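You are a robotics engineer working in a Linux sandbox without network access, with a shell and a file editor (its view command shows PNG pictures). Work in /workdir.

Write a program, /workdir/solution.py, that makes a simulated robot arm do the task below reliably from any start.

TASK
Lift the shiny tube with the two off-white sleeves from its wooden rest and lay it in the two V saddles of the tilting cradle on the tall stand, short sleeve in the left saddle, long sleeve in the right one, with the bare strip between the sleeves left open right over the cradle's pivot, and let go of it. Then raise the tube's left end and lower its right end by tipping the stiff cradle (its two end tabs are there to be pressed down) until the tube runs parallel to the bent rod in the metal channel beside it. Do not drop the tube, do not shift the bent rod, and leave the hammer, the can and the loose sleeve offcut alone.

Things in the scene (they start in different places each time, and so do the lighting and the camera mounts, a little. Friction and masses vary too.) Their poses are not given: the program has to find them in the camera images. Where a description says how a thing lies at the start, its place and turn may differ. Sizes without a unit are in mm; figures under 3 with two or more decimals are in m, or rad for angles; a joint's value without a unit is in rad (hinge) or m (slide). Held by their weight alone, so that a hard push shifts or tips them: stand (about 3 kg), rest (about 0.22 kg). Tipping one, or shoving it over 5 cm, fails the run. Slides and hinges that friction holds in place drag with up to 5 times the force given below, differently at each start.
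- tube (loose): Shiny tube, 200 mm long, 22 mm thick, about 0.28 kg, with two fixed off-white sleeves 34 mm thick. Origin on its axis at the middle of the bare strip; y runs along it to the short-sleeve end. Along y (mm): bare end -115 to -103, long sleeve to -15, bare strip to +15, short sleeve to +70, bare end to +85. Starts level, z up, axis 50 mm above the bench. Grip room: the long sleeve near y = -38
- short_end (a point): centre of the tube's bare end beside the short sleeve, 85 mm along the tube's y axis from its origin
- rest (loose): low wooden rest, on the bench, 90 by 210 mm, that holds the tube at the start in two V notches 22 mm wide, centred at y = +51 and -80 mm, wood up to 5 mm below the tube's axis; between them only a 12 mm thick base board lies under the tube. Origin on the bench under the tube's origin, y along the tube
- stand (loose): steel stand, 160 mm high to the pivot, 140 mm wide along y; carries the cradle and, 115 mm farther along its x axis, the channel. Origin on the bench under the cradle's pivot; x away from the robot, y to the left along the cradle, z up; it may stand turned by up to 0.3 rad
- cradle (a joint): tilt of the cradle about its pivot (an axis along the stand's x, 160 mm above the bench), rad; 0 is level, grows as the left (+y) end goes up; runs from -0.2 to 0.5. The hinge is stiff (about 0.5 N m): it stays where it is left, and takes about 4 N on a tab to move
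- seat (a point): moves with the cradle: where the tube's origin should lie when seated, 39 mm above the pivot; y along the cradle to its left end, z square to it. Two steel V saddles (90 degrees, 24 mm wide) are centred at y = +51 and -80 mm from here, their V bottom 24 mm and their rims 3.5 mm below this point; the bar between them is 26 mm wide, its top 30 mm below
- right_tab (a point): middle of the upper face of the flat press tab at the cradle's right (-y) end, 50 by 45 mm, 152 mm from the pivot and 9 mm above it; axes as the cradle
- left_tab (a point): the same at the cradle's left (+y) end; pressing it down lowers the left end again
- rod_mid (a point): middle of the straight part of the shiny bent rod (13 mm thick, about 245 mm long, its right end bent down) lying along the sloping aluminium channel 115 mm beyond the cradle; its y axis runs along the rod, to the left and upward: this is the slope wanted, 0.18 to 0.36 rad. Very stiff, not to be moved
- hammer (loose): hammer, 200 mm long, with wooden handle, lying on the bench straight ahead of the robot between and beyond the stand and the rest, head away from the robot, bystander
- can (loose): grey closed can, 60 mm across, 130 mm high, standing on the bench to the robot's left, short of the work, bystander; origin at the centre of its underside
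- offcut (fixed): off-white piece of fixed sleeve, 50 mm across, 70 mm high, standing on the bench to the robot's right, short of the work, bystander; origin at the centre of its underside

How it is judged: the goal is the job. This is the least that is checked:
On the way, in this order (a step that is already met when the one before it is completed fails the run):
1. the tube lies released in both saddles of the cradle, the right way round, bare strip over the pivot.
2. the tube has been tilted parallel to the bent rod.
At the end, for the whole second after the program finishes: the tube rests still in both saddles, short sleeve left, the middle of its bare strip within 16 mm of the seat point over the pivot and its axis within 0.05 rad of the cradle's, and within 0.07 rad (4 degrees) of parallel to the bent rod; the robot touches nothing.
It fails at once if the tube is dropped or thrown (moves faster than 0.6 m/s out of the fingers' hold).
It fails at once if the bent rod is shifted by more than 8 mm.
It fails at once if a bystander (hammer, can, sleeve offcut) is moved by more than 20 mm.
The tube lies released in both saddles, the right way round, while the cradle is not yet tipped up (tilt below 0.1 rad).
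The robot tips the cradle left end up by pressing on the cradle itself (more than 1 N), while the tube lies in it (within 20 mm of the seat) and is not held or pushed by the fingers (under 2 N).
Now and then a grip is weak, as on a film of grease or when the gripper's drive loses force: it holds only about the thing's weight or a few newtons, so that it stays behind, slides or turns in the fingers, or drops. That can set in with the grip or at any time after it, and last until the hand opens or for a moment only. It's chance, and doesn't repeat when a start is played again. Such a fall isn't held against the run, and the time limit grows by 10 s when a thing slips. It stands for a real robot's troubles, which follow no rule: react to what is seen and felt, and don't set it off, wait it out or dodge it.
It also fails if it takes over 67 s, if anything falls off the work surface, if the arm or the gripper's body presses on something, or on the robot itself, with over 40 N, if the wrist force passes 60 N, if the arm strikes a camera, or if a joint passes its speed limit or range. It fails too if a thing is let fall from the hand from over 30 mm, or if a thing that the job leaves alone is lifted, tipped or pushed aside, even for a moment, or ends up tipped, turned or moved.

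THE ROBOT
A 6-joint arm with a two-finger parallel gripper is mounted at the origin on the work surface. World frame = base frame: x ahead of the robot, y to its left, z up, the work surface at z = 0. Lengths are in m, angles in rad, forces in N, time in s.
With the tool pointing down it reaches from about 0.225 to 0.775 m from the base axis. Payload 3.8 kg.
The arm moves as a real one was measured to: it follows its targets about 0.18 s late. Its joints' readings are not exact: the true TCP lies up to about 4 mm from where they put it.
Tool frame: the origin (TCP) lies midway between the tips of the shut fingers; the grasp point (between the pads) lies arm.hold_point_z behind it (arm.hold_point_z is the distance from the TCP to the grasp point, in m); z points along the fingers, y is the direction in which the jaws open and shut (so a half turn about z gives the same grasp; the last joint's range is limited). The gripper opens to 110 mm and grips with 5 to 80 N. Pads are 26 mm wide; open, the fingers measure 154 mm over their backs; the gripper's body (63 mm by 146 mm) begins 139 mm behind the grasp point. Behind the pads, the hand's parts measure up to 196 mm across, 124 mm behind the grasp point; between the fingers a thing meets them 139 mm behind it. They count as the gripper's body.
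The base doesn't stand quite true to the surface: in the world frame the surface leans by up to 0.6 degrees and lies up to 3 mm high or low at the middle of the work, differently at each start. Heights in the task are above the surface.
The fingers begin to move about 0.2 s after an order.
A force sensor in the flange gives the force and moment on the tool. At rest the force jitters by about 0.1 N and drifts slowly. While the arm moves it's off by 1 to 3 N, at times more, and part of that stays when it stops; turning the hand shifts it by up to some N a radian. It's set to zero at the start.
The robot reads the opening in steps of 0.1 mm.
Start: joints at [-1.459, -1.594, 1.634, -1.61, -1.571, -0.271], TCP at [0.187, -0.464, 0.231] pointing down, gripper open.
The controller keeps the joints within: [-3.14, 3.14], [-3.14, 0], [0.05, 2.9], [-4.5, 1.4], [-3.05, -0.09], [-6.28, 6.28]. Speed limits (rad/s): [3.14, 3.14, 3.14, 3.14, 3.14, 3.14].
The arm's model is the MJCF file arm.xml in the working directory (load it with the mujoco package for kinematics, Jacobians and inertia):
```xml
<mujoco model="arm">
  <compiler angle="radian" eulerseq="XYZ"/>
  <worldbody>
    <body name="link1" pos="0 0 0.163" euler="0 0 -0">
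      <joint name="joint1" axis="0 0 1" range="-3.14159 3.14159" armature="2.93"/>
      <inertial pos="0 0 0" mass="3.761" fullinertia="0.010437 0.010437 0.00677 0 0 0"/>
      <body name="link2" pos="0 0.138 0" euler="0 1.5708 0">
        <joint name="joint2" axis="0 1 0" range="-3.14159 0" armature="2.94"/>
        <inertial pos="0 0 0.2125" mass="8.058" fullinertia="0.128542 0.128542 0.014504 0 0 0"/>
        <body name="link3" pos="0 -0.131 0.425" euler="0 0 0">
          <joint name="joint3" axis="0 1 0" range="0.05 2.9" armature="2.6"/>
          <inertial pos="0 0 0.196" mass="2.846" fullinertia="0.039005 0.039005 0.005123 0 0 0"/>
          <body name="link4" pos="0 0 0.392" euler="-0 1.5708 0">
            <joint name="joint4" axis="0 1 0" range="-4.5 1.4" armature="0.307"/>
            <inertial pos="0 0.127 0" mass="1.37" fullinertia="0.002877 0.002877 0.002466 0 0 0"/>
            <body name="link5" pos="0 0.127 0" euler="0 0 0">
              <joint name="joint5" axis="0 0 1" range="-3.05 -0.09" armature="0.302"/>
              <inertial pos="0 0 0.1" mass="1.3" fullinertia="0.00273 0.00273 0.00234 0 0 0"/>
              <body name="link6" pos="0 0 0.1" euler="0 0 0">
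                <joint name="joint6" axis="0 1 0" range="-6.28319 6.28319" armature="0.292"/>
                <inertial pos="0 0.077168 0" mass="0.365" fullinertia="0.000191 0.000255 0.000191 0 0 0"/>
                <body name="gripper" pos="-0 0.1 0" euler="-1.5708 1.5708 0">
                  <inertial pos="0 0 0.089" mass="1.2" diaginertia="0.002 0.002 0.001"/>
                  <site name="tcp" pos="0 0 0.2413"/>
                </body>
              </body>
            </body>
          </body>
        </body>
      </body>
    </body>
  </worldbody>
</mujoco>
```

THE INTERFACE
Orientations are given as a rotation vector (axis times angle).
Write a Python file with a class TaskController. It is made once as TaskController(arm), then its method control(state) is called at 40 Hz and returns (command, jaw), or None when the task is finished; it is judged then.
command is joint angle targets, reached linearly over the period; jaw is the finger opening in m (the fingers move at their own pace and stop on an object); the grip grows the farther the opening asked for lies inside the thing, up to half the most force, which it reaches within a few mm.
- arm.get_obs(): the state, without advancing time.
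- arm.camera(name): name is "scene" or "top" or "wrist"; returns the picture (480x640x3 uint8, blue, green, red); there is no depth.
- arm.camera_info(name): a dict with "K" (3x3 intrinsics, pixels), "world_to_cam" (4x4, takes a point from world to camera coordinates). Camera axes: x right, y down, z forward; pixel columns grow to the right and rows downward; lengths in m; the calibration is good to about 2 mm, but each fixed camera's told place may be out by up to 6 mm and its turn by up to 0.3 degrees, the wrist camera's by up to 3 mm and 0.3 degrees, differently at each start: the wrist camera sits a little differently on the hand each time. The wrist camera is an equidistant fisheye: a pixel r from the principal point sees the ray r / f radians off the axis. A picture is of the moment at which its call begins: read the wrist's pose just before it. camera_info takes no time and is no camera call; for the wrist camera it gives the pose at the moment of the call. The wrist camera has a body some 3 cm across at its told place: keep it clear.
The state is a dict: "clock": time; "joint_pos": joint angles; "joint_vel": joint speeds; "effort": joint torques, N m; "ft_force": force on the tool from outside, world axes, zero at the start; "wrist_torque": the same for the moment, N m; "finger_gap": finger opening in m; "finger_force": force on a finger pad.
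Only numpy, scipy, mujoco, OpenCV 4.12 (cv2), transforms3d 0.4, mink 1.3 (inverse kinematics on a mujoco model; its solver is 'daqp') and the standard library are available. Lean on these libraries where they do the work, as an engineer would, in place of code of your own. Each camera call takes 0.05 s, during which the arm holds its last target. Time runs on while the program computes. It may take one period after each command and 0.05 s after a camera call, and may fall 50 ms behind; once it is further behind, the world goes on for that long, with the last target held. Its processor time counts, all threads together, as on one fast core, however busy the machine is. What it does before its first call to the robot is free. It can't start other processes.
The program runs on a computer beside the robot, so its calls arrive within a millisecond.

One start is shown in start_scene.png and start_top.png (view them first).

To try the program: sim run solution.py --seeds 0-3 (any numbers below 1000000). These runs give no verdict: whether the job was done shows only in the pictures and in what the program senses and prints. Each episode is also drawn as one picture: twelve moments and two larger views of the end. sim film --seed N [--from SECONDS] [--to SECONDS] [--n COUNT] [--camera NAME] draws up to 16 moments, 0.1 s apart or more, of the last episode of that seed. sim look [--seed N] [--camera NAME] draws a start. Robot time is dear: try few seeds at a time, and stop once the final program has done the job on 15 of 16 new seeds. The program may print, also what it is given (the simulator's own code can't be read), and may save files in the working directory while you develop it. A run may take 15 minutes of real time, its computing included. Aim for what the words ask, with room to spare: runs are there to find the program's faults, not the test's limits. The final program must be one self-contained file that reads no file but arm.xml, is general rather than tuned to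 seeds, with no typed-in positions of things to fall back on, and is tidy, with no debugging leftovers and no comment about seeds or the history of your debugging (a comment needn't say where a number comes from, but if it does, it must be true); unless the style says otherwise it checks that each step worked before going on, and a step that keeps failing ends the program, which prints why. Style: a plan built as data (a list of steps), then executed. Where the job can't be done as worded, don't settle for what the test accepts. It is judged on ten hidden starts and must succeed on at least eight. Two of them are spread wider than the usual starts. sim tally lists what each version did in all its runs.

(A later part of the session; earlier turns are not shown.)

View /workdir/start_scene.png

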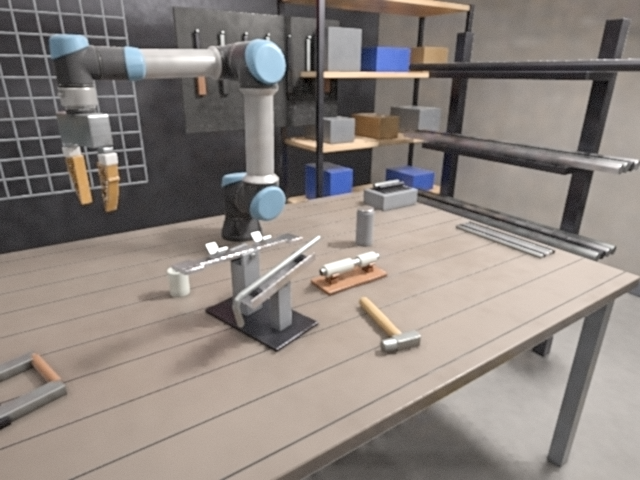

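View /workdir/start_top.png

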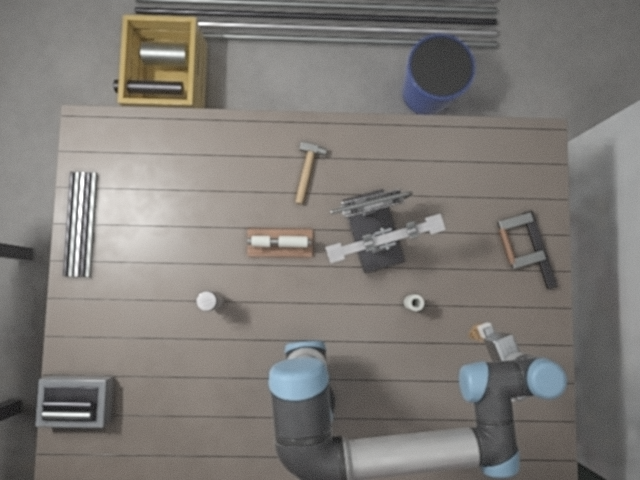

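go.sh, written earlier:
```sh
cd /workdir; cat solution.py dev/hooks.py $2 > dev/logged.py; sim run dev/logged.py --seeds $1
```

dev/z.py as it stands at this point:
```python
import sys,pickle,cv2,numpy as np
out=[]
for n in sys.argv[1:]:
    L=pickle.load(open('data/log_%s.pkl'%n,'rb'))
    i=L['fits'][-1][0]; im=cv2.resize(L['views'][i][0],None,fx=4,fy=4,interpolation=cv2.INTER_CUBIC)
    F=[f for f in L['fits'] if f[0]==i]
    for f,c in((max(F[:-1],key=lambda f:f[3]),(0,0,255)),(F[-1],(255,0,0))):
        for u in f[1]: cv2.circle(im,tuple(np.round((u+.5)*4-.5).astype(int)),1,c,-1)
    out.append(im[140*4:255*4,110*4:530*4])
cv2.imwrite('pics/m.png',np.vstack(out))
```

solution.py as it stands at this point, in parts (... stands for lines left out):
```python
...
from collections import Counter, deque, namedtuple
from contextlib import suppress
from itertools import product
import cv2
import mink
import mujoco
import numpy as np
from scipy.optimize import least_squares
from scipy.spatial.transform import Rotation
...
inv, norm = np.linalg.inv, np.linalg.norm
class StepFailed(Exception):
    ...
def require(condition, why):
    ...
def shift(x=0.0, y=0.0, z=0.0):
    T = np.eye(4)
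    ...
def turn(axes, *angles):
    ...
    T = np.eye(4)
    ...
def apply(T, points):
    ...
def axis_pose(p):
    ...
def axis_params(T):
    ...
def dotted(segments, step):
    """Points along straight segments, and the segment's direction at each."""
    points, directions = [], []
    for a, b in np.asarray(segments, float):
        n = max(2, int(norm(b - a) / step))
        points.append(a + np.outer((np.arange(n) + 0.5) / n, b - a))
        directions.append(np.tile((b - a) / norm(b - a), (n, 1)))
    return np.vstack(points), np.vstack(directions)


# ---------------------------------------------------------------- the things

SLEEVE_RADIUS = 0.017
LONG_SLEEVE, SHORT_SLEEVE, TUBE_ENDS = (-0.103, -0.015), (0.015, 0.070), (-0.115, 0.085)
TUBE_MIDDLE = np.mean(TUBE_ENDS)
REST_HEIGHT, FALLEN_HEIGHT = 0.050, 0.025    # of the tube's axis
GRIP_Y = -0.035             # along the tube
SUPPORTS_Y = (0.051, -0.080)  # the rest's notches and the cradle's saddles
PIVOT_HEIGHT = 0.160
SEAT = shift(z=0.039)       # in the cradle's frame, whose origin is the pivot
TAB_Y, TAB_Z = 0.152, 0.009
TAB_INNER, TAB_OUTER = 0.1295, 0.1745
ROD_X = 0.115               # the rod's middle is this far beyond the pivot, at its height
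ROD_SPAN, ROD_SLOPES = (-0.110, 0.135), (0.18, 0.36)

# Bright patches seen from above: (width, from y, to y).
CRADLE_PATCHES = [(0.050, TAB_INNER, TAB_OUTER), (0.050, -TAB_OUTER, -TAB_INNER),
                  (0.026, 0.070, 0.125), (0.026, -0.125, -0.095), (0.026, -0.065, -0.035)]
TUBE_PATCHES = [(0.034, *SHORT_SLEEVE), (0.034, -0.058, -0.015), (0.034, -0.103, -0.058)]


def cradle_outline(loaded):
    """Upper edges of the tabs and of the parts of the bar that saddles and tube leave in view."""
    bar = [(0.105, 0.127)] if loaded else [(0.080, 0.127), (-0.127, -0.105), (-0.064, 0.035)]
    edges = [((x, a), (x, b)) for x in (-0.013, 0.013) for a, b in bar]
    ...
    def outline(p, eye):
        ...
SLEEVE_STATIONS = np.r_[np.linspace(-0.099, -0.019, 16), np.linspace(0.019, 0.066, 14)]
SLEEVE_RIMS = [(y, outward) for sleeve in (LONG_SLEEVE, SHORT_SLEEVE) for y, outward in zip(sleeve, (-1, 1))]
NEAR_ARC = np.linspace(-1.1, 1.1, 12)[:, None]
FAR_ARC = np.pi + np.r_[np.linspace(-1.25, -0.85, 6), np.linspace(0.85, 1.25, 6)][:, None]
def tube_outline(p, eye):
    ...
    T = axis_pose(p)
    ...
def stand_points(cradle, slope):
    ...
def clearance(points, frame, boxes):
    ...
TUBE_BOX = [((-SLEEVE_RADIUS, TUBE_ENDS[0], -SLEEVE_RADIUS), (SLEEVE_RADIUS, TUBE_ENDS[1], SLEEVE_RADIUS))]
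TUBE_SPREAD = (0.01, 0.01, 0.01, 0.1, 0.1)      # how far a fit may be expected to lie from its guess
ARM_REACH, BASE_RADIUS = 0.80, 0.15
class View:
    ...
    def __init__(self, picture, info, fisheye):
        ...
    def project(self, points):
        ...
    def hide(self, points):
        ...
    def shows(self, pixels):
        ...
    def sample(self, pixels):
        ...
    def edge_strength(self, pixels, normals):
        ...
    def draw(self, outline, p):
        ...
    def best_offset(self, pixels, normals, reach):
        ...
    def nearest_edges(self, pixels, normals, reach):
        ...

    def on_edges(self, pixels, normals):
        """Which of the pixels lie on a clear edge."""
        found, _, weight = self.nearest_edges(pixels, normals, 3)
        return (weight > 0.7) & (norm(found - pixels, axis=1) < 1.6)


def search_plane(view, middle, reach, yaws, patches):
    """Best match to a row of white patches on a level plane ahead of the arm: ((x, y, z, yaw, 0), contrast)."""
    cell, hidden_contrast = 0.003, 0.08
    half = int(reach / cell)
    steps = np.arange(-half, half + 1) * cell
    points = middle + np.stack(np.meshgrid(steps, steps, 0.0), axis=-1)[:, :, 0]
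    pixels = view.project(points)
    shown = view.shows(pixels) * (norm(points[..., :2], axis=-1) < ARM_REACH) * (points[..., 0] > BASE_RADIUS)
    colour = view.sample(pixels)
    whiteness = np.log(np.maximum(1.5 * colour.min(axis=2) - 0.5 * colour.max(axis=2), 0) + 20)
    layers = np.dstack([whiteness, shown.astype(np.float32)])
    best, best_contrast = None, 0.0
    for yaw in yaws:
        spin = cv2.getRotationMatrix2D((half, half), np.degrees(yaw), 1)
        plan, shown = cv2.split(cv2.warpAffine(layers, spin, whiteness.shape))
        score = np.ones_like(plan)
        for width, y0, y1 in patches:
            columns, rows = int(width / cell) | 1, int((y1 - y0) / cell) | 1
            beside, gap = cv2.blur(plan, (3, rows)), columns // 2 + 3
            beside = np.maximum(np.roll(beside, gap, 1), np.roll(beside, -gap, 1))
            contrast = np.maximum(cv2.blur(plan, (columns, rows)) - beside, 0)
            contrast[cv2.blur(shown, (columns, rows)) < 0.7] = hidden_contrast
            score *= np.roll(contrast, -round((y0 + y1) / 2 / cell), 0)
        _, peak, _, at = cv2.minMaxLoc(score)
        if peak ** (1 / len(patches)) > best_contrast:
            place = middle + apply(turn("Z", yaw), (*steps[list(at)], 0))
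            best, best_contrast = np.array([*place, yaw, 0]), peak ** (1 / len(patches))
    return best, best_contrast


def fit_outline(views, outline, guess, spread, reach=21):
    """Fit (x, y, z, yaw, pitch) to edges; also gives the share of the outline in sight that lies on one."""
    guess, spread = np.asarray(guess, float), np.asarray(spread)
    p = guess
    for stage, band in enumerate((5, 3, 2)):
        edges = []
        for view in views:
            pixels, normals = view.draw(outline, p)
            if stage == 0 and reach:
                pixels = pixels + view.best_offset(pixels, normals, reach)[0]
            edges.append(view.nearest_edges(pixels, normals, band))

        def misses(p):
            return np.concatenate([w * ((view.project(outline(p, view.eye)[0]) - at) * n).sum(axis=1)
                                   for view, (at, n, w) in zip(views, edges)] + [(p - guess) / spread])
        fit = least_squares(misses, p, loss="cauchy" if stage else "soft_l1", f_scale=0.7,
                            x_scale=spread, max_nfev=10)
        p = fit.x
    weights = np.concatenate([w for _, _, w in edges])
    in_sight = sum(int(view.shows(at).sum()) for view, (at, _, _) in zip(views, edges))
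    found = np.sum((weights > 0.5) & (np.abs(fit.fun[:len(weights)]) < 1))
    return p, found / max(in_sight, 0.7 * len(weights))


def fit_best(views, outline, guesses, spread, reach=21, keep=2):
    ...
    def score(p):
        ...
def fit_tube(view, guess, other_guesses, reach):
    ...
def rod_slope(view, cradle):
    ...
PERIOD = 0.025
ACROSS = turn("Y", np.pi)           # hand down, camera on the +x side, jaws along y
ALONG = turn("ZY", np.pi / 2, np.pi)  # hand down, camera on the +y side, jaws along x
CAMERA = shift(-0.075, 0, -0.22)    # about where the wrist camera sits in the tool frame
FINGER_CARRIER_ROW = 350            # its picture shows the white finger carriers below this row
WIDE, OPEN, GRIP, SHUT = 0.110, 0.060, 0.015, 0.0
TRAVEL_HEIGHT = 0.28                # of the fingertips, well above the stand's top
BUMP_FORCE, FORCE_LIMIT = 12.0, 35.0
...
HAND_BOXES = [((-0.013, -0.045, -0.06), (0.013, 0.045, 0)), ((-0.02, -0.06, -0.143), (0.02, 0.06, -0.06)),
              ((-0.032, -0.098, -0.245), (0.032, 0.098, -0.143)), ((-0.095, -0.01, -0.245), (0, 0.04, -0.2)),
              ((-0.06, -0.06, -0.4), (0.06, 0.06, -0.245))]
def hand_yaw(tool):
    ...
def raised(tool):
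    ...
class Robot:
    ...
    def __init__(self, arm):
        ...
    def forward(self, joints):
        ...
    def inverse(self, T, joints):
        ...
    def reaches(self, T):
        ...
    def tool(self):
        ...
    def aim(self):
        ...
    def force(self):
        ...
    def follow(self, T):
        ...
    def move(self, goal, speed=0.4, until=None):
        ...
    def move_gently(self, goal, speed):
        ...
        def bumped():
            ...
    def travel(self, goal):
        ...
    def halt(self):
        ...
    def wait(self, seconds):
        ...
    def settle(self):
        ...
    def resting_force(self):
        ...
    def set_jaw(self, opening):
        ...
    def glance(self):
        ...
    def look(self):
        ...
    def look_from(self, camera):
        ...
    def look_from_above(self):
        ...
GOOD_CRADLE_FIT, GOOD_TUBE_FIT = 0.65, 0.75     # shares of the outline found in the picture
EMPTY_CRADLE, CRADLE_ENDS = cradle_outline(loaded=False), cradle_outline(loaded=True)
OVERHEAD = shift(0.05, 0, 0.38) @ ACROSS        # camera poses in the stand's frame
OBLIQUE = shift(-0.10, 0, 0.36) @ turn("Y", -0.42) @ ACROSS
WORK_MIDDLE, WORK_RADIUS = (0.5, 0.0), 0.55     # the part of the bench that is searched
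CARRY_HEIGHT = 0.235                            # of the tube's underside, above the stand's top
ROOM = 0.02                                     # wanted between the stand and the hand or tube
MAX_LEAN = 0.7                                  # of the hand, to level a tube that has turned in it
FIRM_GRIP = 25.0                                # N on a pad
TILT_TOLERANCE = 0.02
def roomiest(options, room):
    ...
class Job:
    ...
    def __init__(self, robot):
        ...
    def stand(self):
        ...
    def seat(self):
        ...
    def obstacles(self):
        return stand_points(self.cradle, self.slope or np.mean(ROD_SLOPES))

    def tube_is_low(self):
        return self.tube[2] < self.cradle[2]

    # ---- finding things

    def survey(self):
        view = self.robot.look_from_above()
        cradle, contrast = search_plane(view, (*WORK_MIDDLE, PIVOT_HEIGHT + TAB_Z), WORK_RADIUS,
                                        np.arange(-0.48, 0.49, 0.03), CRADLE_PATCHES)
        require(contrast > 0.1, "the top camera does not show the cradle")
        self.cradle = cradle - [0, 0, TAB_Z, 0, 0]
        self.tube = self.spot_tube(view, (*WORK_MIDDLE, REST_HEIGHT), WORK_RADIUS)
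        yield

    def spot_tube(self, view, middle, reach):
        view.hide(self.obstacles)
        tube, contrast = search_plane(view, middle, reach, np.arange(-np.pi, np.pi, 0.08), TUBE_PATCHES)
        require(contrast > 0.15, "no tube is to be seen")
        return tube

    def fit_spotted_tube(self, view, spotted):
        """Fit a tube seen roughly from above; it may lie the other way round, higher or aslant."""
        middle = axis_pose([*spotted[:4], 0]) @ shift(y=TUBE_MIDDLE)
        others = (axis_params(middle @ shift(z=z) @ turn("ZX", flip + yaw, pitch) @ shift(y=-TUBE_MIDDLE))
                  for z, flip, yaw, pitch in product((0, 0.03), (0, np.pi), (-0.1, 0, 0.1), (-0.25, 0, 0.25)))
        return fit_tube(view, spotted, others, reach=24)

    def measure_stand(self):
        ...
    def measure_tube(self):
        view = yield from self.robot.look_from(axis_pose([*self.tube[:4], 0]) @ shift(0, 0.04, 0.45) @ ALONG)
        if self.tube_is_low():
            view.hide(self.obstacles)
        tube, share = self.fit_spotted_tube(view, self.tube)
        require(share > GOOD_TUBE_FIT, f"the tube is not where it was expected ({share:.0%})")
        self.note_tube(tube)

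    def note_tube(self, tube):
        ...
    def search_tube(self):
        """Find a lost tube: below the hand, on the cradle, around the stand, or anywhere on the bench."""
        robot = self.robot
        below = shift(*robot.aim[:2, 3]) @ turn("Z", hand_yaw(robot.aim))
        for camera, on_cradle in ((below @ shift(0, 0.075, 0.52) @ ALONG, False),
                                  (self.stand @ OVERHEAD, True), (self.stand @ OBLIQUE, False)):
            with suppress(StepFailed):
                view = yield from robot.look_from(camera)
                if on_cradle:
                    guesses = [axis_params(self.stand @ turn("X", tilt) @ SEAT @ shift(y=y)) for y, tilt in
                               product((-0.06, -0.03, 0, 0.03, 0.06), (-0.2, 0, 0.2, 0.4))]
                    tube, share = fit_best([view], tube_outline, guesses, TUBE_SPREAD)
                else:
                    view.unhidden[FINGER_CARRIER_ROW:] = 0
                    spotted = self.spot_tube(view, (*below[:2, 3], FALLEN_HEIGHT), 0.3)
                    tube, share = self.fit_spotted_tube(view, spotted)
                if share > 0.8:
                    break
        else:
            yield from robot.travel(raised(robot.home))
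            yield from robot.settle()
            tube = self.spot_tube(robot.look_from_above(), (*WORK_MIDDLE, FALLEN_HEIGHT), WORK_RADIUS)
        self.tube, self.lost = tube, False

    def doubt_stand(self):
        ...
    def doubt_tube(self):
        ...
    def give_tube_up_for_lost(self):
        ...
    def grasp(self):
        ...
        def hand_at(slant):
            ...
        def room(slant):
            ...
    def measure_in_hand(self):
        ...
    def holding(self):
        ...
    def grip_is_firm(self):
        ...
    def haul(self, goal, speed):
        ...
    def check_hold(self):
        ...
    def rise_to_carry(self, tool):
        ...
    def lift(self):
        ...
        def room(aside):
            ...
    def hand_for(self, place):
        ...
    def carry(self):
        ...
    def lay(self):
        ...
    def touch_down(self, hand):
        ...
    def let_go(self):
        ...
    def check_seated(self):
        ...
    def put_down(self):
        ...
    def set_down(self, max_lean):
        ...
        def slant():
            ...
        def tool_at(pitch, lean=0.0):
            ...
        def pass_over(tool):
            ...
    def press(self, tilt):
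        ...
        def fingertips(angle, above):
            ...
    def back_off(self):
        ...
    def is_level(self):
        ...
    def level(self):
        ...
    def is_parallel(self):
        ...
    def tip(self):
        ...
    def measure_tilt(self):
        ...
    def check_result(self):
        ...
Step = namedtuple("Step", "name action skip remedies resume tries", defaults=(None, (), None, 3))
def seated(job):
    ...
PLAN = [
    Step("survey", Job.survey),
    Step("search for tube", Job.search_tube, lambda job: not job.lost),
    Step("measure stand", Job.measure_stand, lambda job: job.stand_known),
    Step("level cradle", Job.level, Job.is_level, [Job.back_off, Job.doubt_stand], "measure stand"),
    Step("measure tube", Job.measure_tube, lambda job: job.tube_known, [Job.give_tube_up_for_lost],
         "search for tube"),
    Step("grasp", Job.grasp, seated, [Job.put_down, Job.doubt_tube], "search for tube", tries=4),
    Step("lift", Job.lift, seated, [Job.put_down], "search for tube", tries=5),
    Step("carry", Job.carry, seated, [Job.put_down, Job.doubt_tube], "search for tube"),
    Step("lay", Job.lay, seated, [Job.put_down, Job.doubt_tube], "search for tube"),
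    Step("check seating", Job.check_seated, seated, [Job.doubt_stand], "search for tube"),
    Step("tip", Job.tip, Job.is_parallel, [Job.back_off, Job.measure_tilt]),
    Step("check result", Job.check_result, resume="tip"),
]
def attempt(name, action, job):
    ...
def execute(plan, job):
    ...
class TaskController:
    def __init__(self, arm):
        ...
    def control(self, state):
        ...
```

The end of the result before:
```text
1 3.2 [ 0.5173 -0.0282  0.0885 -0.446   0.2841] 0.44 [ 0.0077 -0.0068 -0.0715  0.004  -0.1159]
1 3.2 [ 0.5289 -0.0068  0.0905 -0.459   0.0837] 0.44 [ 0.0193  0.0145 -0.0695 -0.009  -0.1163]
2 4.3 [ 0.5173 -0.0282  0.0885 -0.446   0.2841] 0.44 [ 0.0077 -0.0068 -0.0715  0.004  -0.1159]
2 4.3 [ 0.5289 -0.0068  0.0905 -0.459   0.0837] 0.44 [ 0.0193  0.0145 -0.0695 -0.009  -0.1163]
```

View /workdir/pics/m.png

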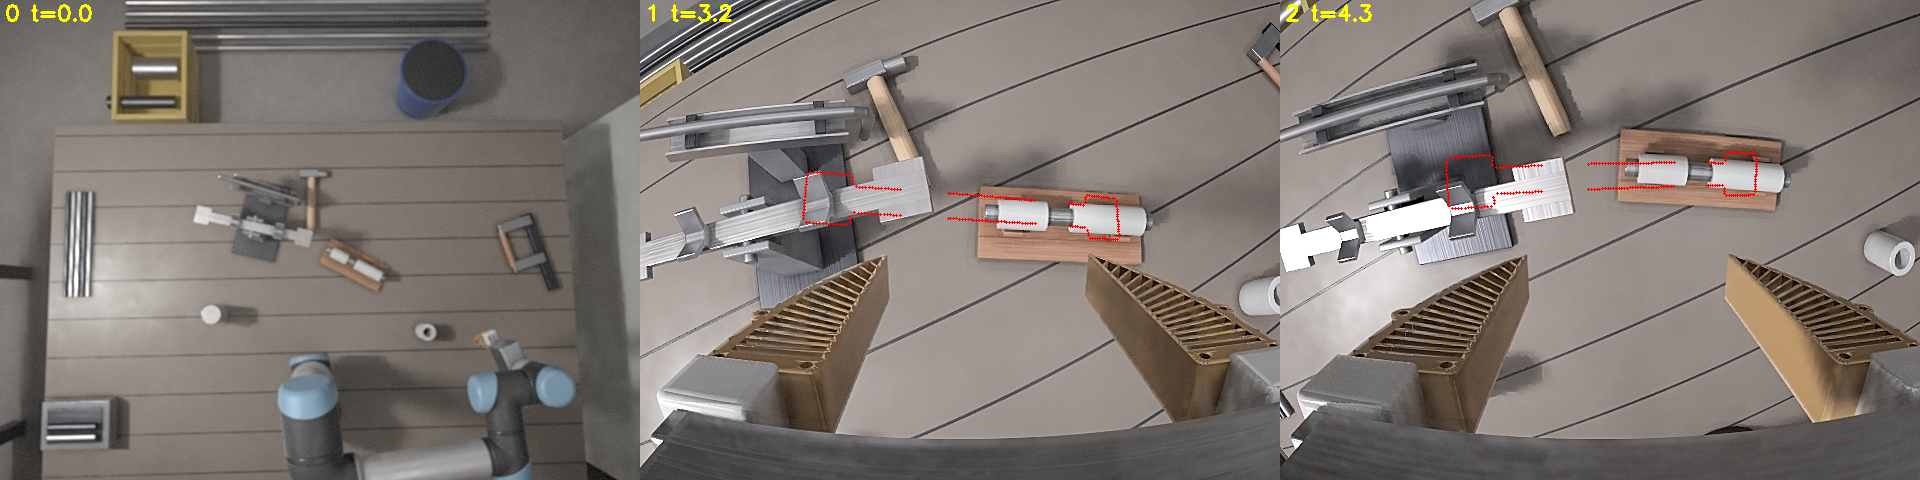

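```bash
cd /workdir; mkdir -p data/tops; for s in $(seq 100 159); do f=$(sim look --seed $s --camera top | sed 's/picture: //'); mv $f data/tops/$s.png; done
python - <<'E'
s=open('solution.py').read()
def rep(a,b):
    global s
    assert s.count(a)==1,(s.count(a),a)
    s=s.replace(a,b)
rep('''def search_plane(view, middle, reach, yaws, patches):
    """Best match to a row of white patches on a level plane ahead of the arm: ((x, y, z, yaw, 0), contrast)."""
''','''def search_plane(view, middle, reach, yaws, patches, dark_spots=()):
    """Best match to a row of white patches on a level plane ahead of the arm: ((x, y, z, yaw, 0), contrast).

    dark_spots are (x, y) places in the row's frame that must be darker than the bench.
    """
''')
rep('''    best, best_contrast = None, 0.0
''','''    bench = np.median(whiteness)
    best, best_score = None, 0.0
''')
rep('''        _, peak, _, at = cv2.minMaxLoc(score)
        if peak ** (1 / len(patches)) > best_contrast:
            place = middle + apply(turn("Z", yaw), (*steps[list(at)], 0))
            best, best_contrast = np.array([*place, yaw, 0]), peak ** (1 / len(patches))
    return best, best_contrast
''','''        for x, y in dark_spots:
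            darkness = np.maximum(bench - cv2.blur(plan, (5, 9)), 0.02)
            score *= np.roll(darkness, (-round(y / cell), -round(x / cell)), (0, 1))
        _, peak, _, at = cv2.minMaxLoc(score)
        if peak > best_score:
            place = middle + apply(turn("Z", yaw), (*steps[list(at)], 0))
            best, best_score = np.array([*place, yaw, 0]), peak
    return best, best_score ** (1 / (len(patches) + len(dark_spots)))
''')
rep("TUBE_PATCHES = [","BASE_PLATE_SPOTS = [(x, y) for x in (-0.05, 0.05) for y in (-0.02, 0.02)]\nTUBE_PATCHES = [")
rep("0.03), CRADLE_PATCHES)","0.03), CRADLE_PATCHES, BASE_PLATE_SPOTS)")
open('solution.py','w').write(s)
E
cat > dev/off4.py <<'E'
import sys,pickle,glob,time; sys.path.insert(0,'/workdir')
from solution import *
import solution
from multiprocessing import Pool
np.set_printoptions(precision=3,suppress=True,linewidth=200)
I=pickle.load(open(glob.glob('data/p0*')[0],'rb'))['top'][1]
T=[(f,cv2.imread(f),I) for f in sorted(glob.glob('data/tops/*'))]+[('s21',*pickle.load(open('data/log_19508922.pkl','rb'))['views'][0][:2])]
def f(a):
    n,pic,info=a; ya=np.arange(-.48,.49,.03)
    v=View(pic,info,False); c,s=search_plane(v,(.5,0,.169),.55,ya,CRADLE_PATCHES,BASE_PLATE_SPOTS)
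    def blank(p,ys,z):
        q=pic.copy(); px=v.project(apply(axis_pose(p),[(x,y,0) for x in(-.02,.02) for y in ys])); cv2.fillConvexPoly(q,cv2.convexHull(np.int32(px)),(125,130,145)); return View(q,info,False)
    s2=search_plane(blank(c,(-.04,.04),0),(.5,0,.169),.55,ya,CRADLE_PATCHES,BASE_PLATE_SPOTS) if 0 else None
    j=Job(None); j.cradle=c-[0,0,.009,0,0]; v.hide(j.obstacles); t,st=search_plane(v,(.5,0,.05),.55,np.arange(-np.pi,np.pi,.08),TUBE_PATCHES)
    v2=blank(t,(-.11,.08),0); v2.hide(j.obstacles); _,st2=search_plane(v2,(.5,0,.05),.55,np.arange(-np.pi,np.pi,.08),TUBE_PATCHES)
    v3=View(pic,info,False); v3.hide(apply(axis_pose(c),[(x,y,0) for x in(-.01,0,.01) for y in np.arange(-.07,-.03,.005)])); 
    im=pic.copy()
    for p,L in((c,(-.175,.175)),(t,(-.103,.07))):
        P=np.round(v.project(apply(axis_pose(p),[(0,l,0) for l in L]))).astype(int); cv2.arrowedLine(im,P[0],P[1],(0,0,255),1,tipLength=.08)
    return n,c,s,t,st,st2,im[160:330,170:480]
R=Pool(4).map(f,T)
print('cradle',np.sort([r[2] for r in R])[[0,1,2,30,-1]],'tube',np.sort([r[4] for r in R])[[0,1,2,30,-1]],'tube 2nd/1st',np.sort([r[5]/r[4] for r in R])[-5:])
C=np.array([r[1] for r in R]);U=np.array([r[3] for r in R]); print(C.min(0),C.max(0),np.abs(C[:,1]).min(),U.min(0),U.max(0))
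J=[r[-1] for r in R]; J+=[0*J[0]]*(-len(J)%6)
cv2.imwrite('pics/m.png',np.vstack([np.hstack(J[i:i+6]) for i in range(0,len(J),6)]))
pickle.dump([r[:4] for r in R],open('data/layouts.pkl','wb'))
E
python dev/off4.py
```

View /workdir/pics/m.png

```text
cradle [0.53  0.533 0.538 0.566 0.642] tube [0.409 0.507 0.528 0.709 0.845] tube 2nd/1st [0.732 0.739 0.783 0.818 0.964]
[ 0.233 -0.666  0.169  0.33   0.   ] [ 0.358 -0.605  0.169  0.48   0.   ] 0.6053842623251181 [ 0.423 -0.345  0.05  -2.502  0.   ] [0.671 0.332 0.05  1.178 0.   ]
```

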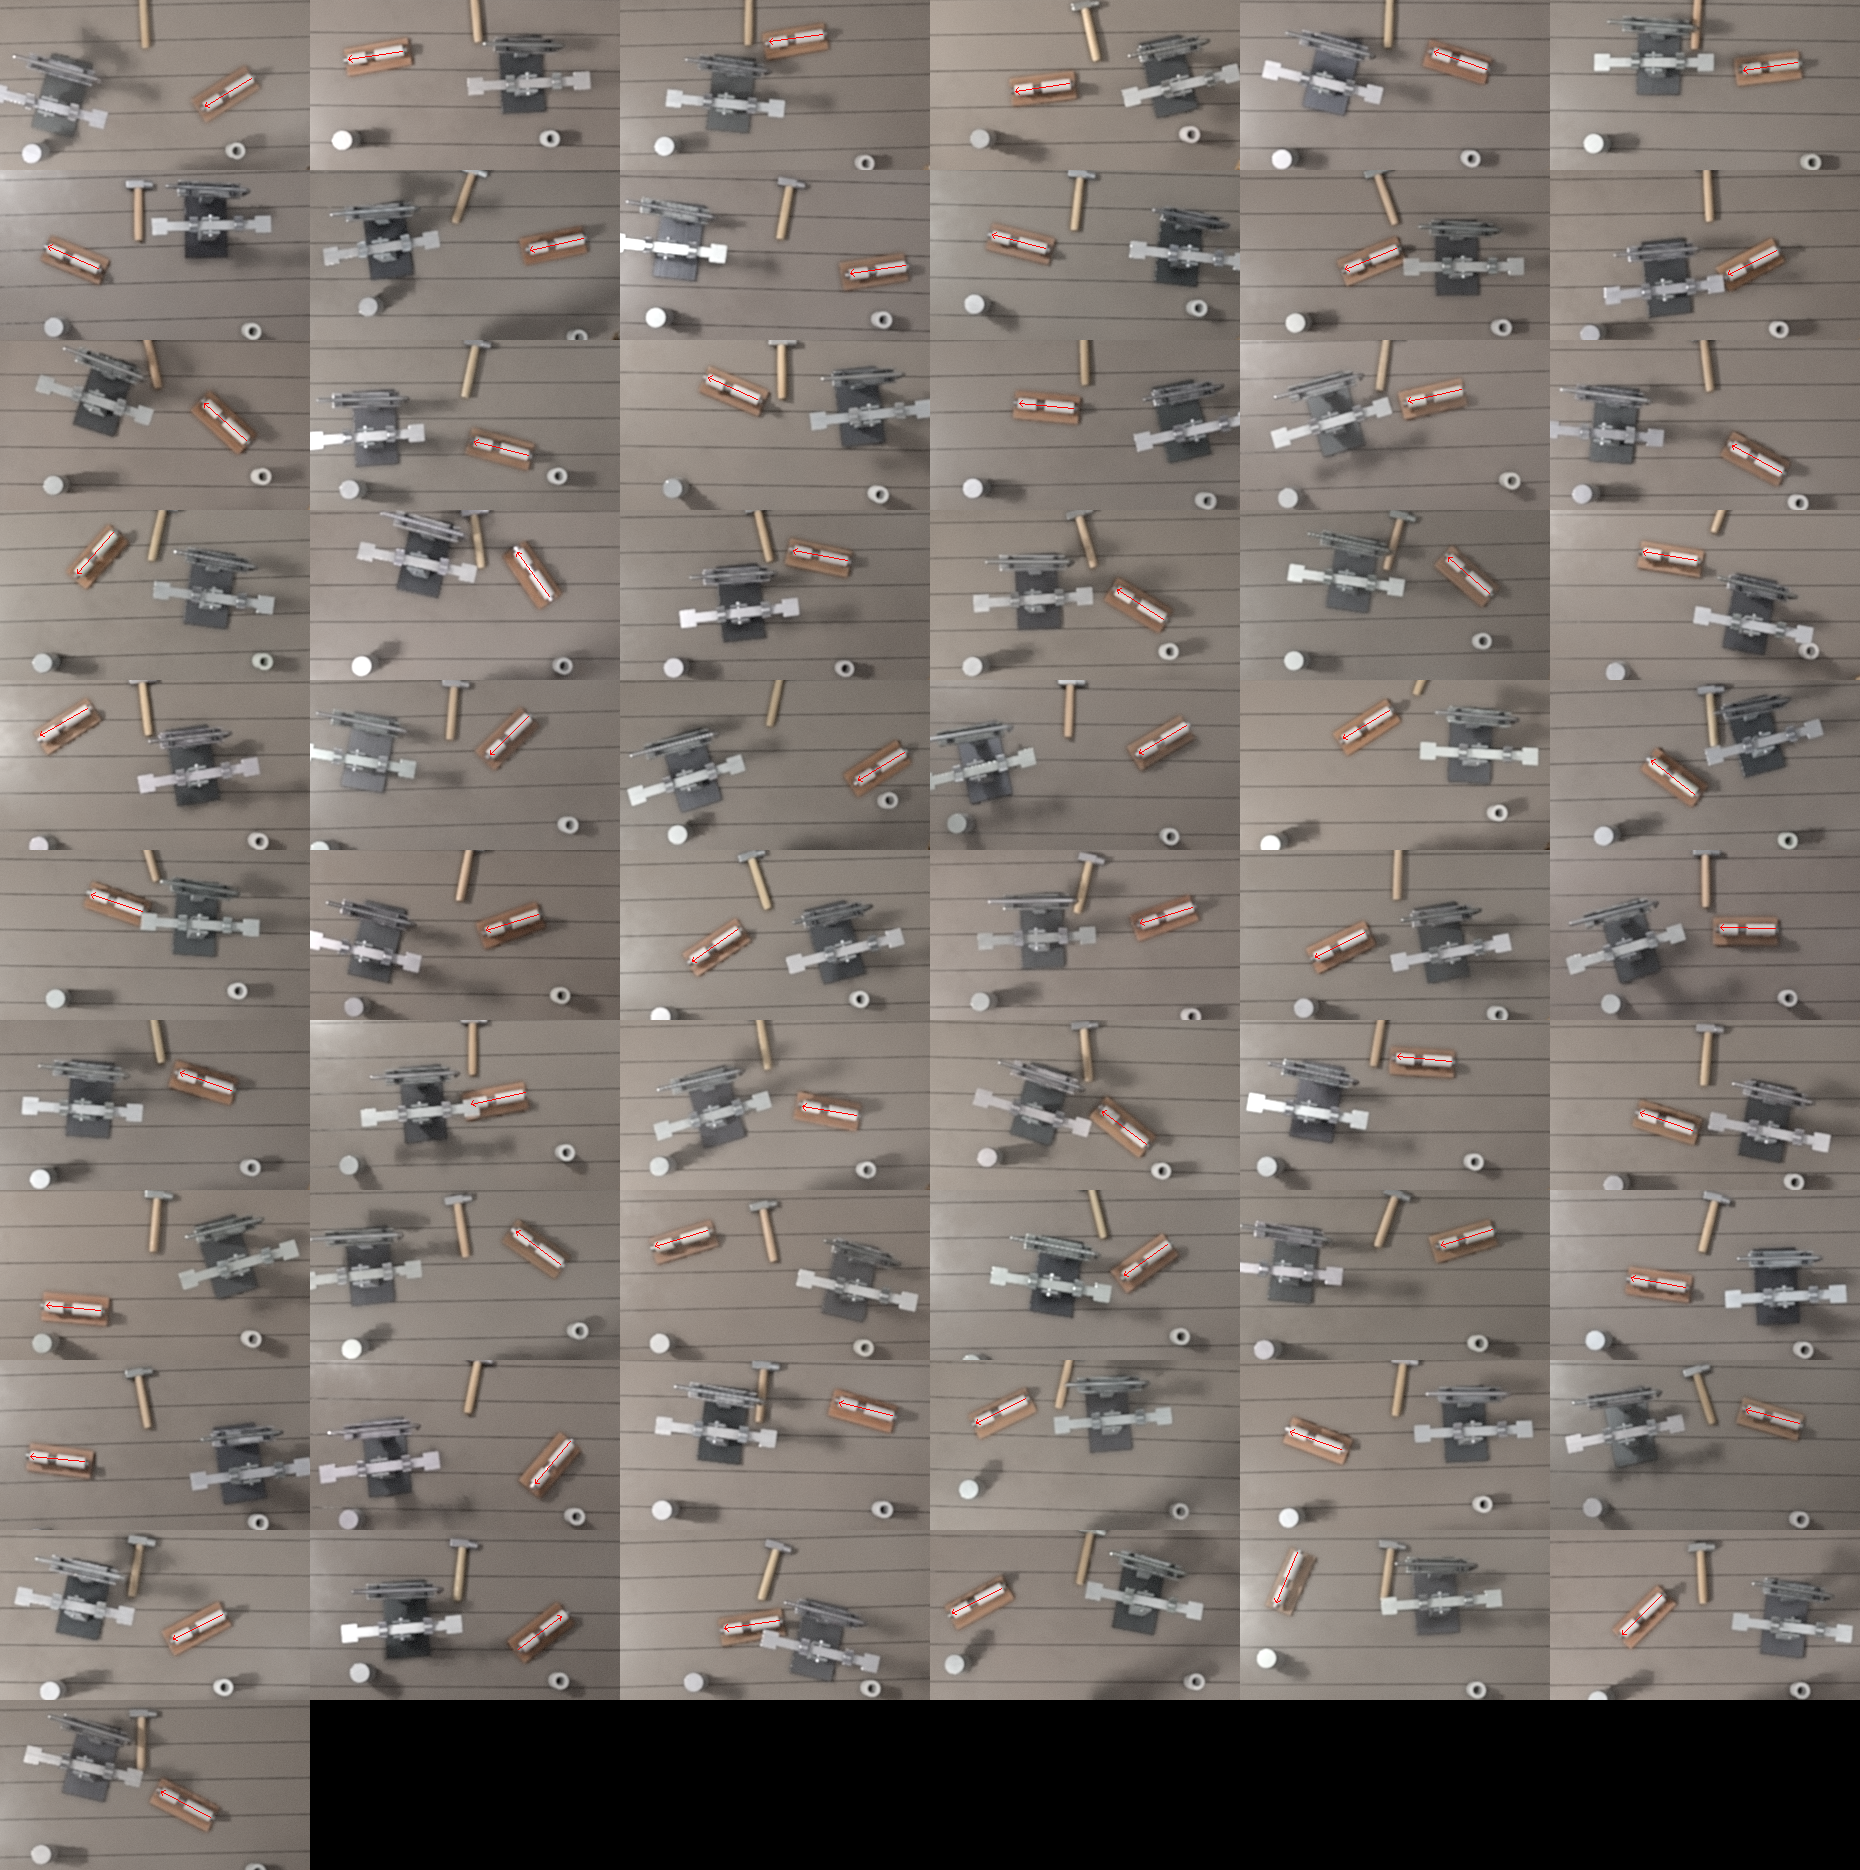

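```bash
cd /workdir; python - <<'E'
s=open('solution.py').read()
def rep(a,b):
    global s
    assert s.count(a)==1,(s.count(a),a)
    s=s.replace(a,b)
def cut(a,b,new):
    global s
    i=s.index(a); j=s.index(b,i); s=s[:i]+new+s[j:]
cut("def search_plane(","    cell, hidden",'''def search_plane(view, middle, reach, yaws, patches):
    """Best match to a row of white patches on a level plane ahead of the arm: ((x, y, z, yaw, 0), contrast)."""
''')
rep("    bench = np.median(whiteness)\n","")
cut("        for x, y in dark_spots:","        _, peak","")
rep("(1 / (len(patches) + len(dark_spots)))","(1 / len(patches))")
cut("BASE_PLATE_SPOTS = ","TUBE_PATCHES","")
rep('''    whiteness = np.log(np.maximum(1.5 * colour.min(axis=2) - 0.5 * colour.max(axis=2), 0) + 20)
''','''    woodiness = np.maximum(colour[..., 2] - colour[..., 0], 0)
    whiteness = np.log(np.maximum(colour.min(axis=2) - woodiness, 0) + 30)
''')
cut("    def survey(self):","    def fit_spotted_tube",'''    def survey(self):
        """Find the tube, which stands out on its wooden rest, and then the cradle in what is left."""
        view = self.robot.look_from_above()
        self.tube = spot_tube(view, (*WORK_MIDDLE, REST_HEIGHT), WORK_RADIUS)
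        sleeves = [[(x, LONG_SLEEVE[0], 0), (x, SHORT_SLEEVE[1], 0)] for x in (-0.01, 0, 0.01)]
        view.hide(apply(axis_pose(self.tube), dotted(sleeves, 0.006)[0]))
        cradle, contrast = search_plane(view, (*WORK_MIDDLE, PIVOT_HEIGHT + TAB_Z), WORK_RADIUS,
                                        np.arange(-0.48, 0.49, 0.03), CRADLE_PATCHES)
        require(contrast > 0.1, "the top camera does not show the cradle")
        self.cradle = cradle - [0, 0, TAB_Z, 0, 0]
        yield

''')
rep('''def fit_outline(''','''def spot_tube(view, middle, reach):
    tube, contrast = search_plane(view, middle, reach, np.arange(-np.pi, np.pi, 0.08), TUBE_PATCHES)
    require(contrast > 0.15, "no tube is to be seen")
    return tube


def fit_outline(''')
rep('''                    spotted = self.spot_tube(view''','''                    view.hide(self.obstacles)
                    spotted = spot_tube(view''')
rep('''            tube = self.spot_tube(robot.look_from_above(), (''','''            view = robot.look_from_above()
            view.hide(self.obstacles)
            tube = spot_tube(view, (''')
rep("stand_points(self.cradle, self.slope or np.mean(ROD_SLOPES))","stand_points(self.cradle, self.slope)")
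open('solution.py','w').write(s)
E
cat > dev/off4.py <<'E'
import sys,pickle,glob,time; sys.path.insert(0,'/workdir')
from solution import *
import solution
from multiprocessing import Pool
np.set_printoptions(precision=3,suppress=True,linewidth=200)
I=pickle.load(open(glob.glob('data/p0*')[0],'rb'))['top'][1]
T=[(f,cv2.imread(f),I) for f in sorted(glob.glob('data/tops/*'))]+[('s21',*pickle.load(open('data/log_19508922.pkl','rb'))['views'][0][:2])]
ya=np.arange(-.48,.49,.03); yt=np.arange(-np.pi,np.pi,.08)
def f(a):
    n,pic,info=a
    def hide(v,p,ys): v.hide(apply(axis_pose(p),dotted([[(x,ys[0],0),(x,ys[1],0)] for x in(-.01,0,.01)],.006)[0]))
    v=View(pic,info,False); t,st=search_plane(v,(.5,0,.05),.55,yt,TUBE_PATCHES); hide(v,t,(-.103,.07))
    c,s=search_plane(v,(.5,0,.169),.55,ya,CRADLE_PATCHES)
    _,st2=search_plane(v,(.5,0,.05),.55,yt,TUBE_PATCHES)
    # second-best cradle away from the best
    mm=cv2.minMaxLoc; sec=[0]; it=iter(ya)
    def m2(sc):
        yaw=next(it); q=apply(turn('Z',-yaw),c[:3]-[.5,0,.169])[:2]/.003+sc.shape[0]//2
        z=sc.copy(); cv2.circle(z,q.astype(int),8,0,-1); sec[0]=max(sec[0],z.max()); return mm(sc)
    cv2.minMaxLoc=m2; search_plane(v,(.5,0,.169),.55,ya,CRADLE_PATCHES); cv2.minMaxLoc=mm
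    im=pic.copy()
    for p,L in((c,(-.175,.175)),(t,(-.103,.07))):
        P=np.round(v.project(apply(axis_pose(p),[(0,l,0) for l in L]))).astype(int); cv2.arrowedLine(im,P[0],P[1],(0,0,255),1,tipLength=.08)
    return n,c,s,t,st,st2,sec[0]**.2,im[160:330,170:480]
R=Pool(4).map(f,T)
print('cradle',np.sort([r[2] for r in R])[[0,1,2,30,-1]],'2nd/1st',np.sort([r[6]/r[2] for r in R])[-8:],'\ntube',np.sort([r[4] for r in R])[[0,1,2,30,-1]],'tube 2nd/1st',np.sort([r[5]/r[4] for r in R])[-5:])
C=np.array([r[1] for r in R]);U=np.array([r[3] for r in R]); print(C.min(0),C.max(0),np.abs(C[:,1]).min(),U.min(0),U.max(0))
J=[r[-1] for r in R]; J+=[0*J[0]]*(-len(J)%6)
cv2.imwrite('pics/m.png',np.vstack([np.hstack(J[i:i+6]) for i in range(0,len(J),6)]))
pickle.dump([r[:4] for r in R],open('data/layouts.pkl','wb'))
E
python dev/off4.py
```

View /workdir/pics/m.png

```text
cradle [0.263 0.317 0.318 0.432 0.568] 2nd/1st [0.636 0.642 0.647 0.649 0.653 0.657 0.677 0.713] 
tube [0.479 0.605 0.624 0.845 1.003] tube 2nd/1st [0.584 0.596 0.636 0.66  0.791]
[ 0.404 -0.345  0.169 -0.33   0.   ] [0.608 0.308 0.169 0.3   0.   ] 0.07819266042199036 [ 0.423 -0.374  0.05  -2.822  0.   ] [0.671 0.332 0.05  2.378 0.   ]
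```

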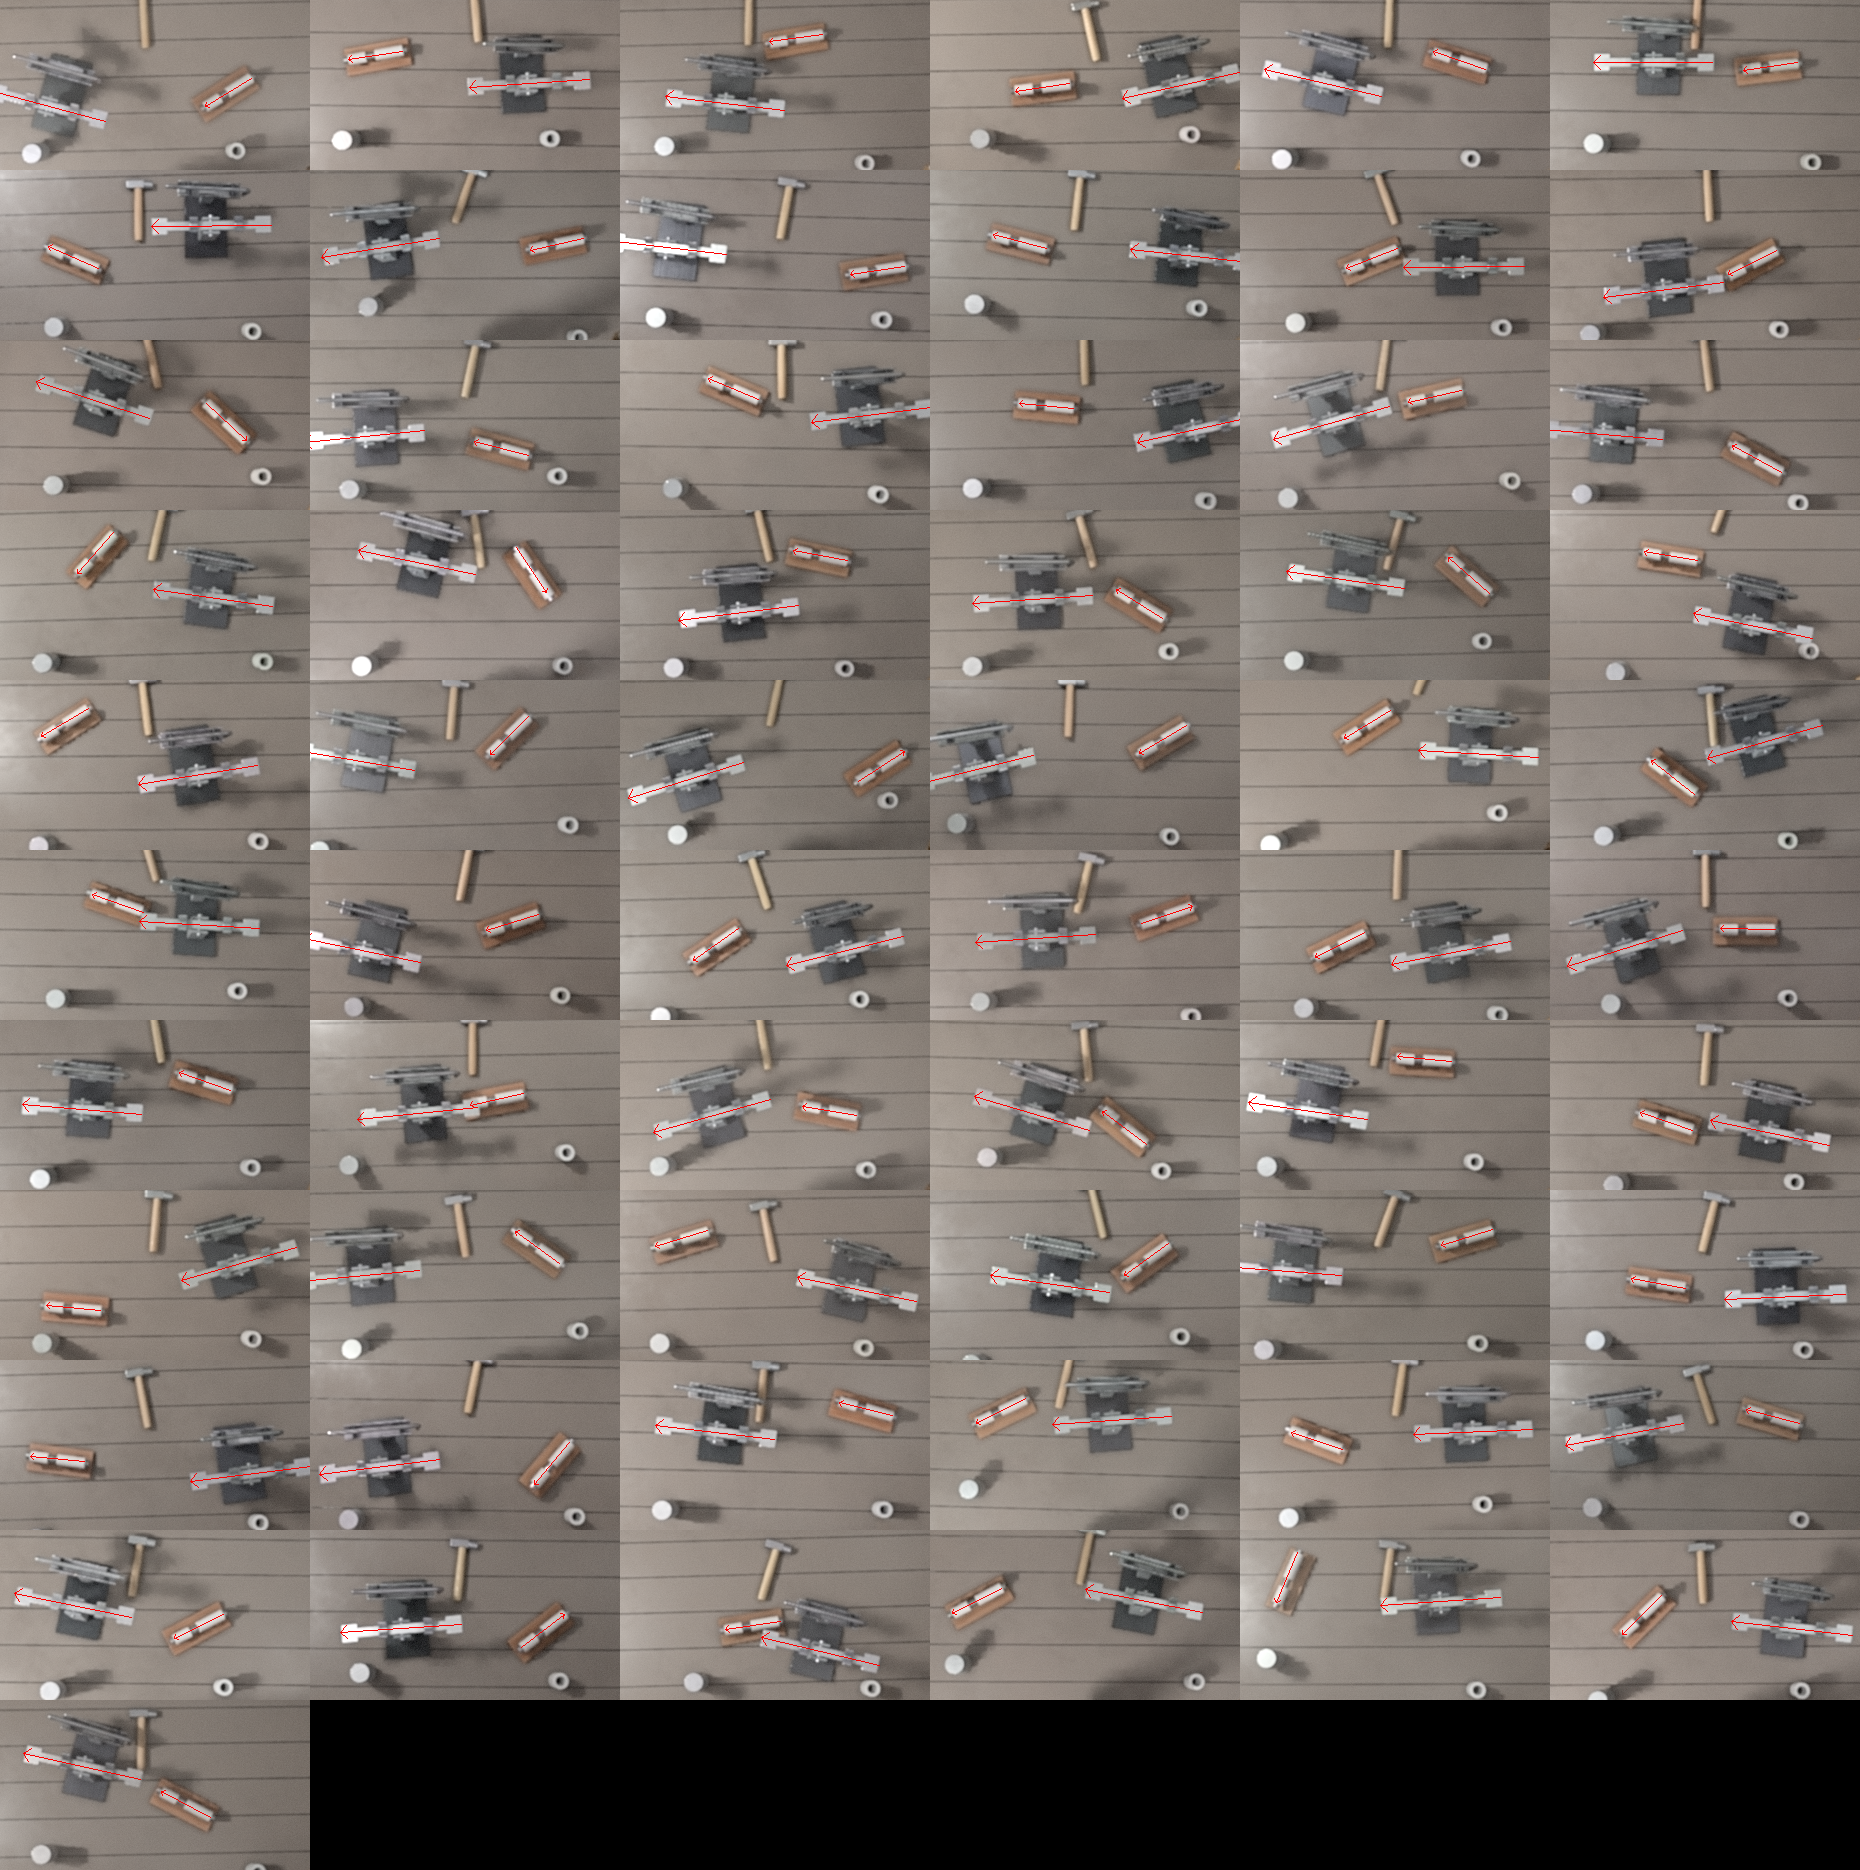

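```bash
cd /workdir; python - <<'E'
s=open('solution.py').read()
def rep(a,b):
    global s
    assert s.count(a)==1,(s.count(a),a)
    s=s.replace(a,b)
rep('''    tube, contrast = search_plane(view, middle, reach, np.arange(-np.pi, np.pi, 0.08), TUBE_PATCHES)
''','''    """Roughly where the tube lies; which end is which is left to the edge fit."""
    tube, contrast = search_plane(view, middle, reach, np.arange(-np.pi / 2, np.pi / 2, 0.06), TUBE_PATCHES)
''')
open('solution.py','w').write(s)
E
bash dev/go.sh 137,130,156,21 | grep -v drawn
(echo "ZTRIG=0.12;DELAY=0.0;DUR=0.2;JAW=0.0332;FAKE=False"; cat dev/emu.py) > dev/e3.py; bash dev/go.sh 30 dev/e3.py
(echo "ZTRIG=0.2;DELAY=2.0;DUR=0.2;JAW=0.0332;FAKE=False"; cat dev/emu.py) > dev/e4.py; bash dev/go.sh 31 dev/e4.py
```

```text
seed 137: ran (28.85 s, 1.1 s of it while the program computed)
  peaks (forces smoothed over 0.04 s; joint_speed as a share of its limit): {'wrist_N': 8.33, 'joint_speed': 0.54}
  printed:
      0.5 measure stand [ 0.471  0.135  0.158  0.066 -0.02 ] 0.188
      4.7 measure tube [ 0.516 -0.082  0.047  0.158 -0.013] 0.188
      19.2 check seating [-0.0022  0.0002 -0.0013  0.0014  0.0034] 0.188
    The bare strip is 4 mm from the seat; the tube slopes by 0.179 rad, the rod by 0.188 rad.
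    Done.
    LOG 20163730
seed 130: ran (27.64 s, 0.62 s of it while the program computed)
  peaks (forces smoothed over 0.04 s; joint_speed as a share of its limit): {'wrist_N': 6.68, 'joint_speed': 0.53}
  printed:
      0.5 measure stand [ 0.553 -0.16   0.161 -0.058 -0.07 ] 0.356
      3.4 measure tube [ 0.648  0.114  0.051 -0.328 -0.005] 0.356
      15.4 check seating [ 0.0038  0.0002 -0.0022 -0.002  -0.0173] 0.356
    The bare strip is 4 mm from the seat; the tube slopes by 0.336 rad, the rod by 0.356 rad.
    Done.
    LOG 20162501
seed 156: ran (26.07 s, 0.52 s of it while the program computed)
  peaks (forces smoothed over 0.04 s; joint_speed as a share of its limit): {'wrist_N': 6.62, 'joint_speed': 0.52}
  printed:
      0.5 measure stand [ 0.404 -0.124  0.16  -0.264  0.03 ] 0.222
      3.4 measure tube [ 0.495  0.096  0.046  0.133 -0.017] 0.222
      16.7 check seating [ 0.0008  0.     -0.002  -0.0007 -0.0038] 0.222
    The bare strip is 2 mm from the seat; the tube slopes by 0.212 rad, the rod by 0.222 rad.
    Done.
    LOG 20172511
seed 21: ran (28.89 s, 0.54 s of it while the program computed)
  peaks (forces smoothed over 0.04 s; joint_speed as a share of its limit): {'wrist_N': 6.27, 'joint_speed': 0.55}
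  printed:
      0.5 measure stand [ 0.577  0.182  0.16  -0.252 -0.071] 0.338
      4.7 measure tube [ 0.479 -0.115  0.051 -0.495 -0.024] 0.338
      17.6 check seating [ 0.0003  0.0002 -0.0015 -0.0028 -0.0147] 0.338
    The bare strip is 1 mm from the seat; the tube slopes by 0.338 rad, the rod by 0.338 rad.
    Done.
    LOG 20166298
4 run
seed 30: ran (39.05 s, 0.57 s of it while the program computed)
  peaks (forces smoothed over 0.04 s; joint_speed as a share of its limit): {'wrist_N': 9.68, 'joint_speed': 0.53}
  printed:
      0.3 measure stand [ 0.477  0.144  0.157  0.048 -0.039] 0.244
      4.5 measure tube [ 0.54  -0.184  0.046 -0.741 -0.006] 0.244
    11.1 s, lift: the tube is slipping.
    16.2 s, grasp: the tube does not show between the fingers (56%).
      17.1 measure tube [ 0.525 -0.196  0.046 -0.773 -0.018] 0.244
      28.9 check seating [ 0.0001  0.0003 -0.0023 -0.0008 -0.0131] 0.244
    The bare strip is 4 mm from the seat; the tube slopes by 0.229 rad, the rod by 0.244 rad.
    Done.
    LOG 20268825
seed 30 drawn, picture: /workdir/pics/film_34_30.png
1 run
seed 31: ran (42.15 s, 0.8 s of it while the program computed)
  peaks (forces smoothed over 0.04 s; joint_speed as a share of its limit): {'wrist_N': 5.76, 'joint_speed': 0.54}
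  printed:
      0.4 measure stand [ 0.544 -0.198  0.161 -0.028 -0.065] 0.252
      3.3 measure tube [ 0.624  0.129  0.051 -0.916 -0.002] 0.252
    9.5 s, lift: the tube is slipping.
      22.9 check seating [ 0.0012 -0.     -0.0017 -0.0007 -0.0166] 0.252
    32.9 s, check result: the tube slopes by 0.226 rad, the rod by 0.252 rad.
    The bare strip is 5 mm from the seat; the tube slopes by 0.245 rad, the rod by 0.252 rad.
    Done.
    LOG 20353203
seed 31 drawn, picture: /workdir/pics/film_35_31.png
1 run
```

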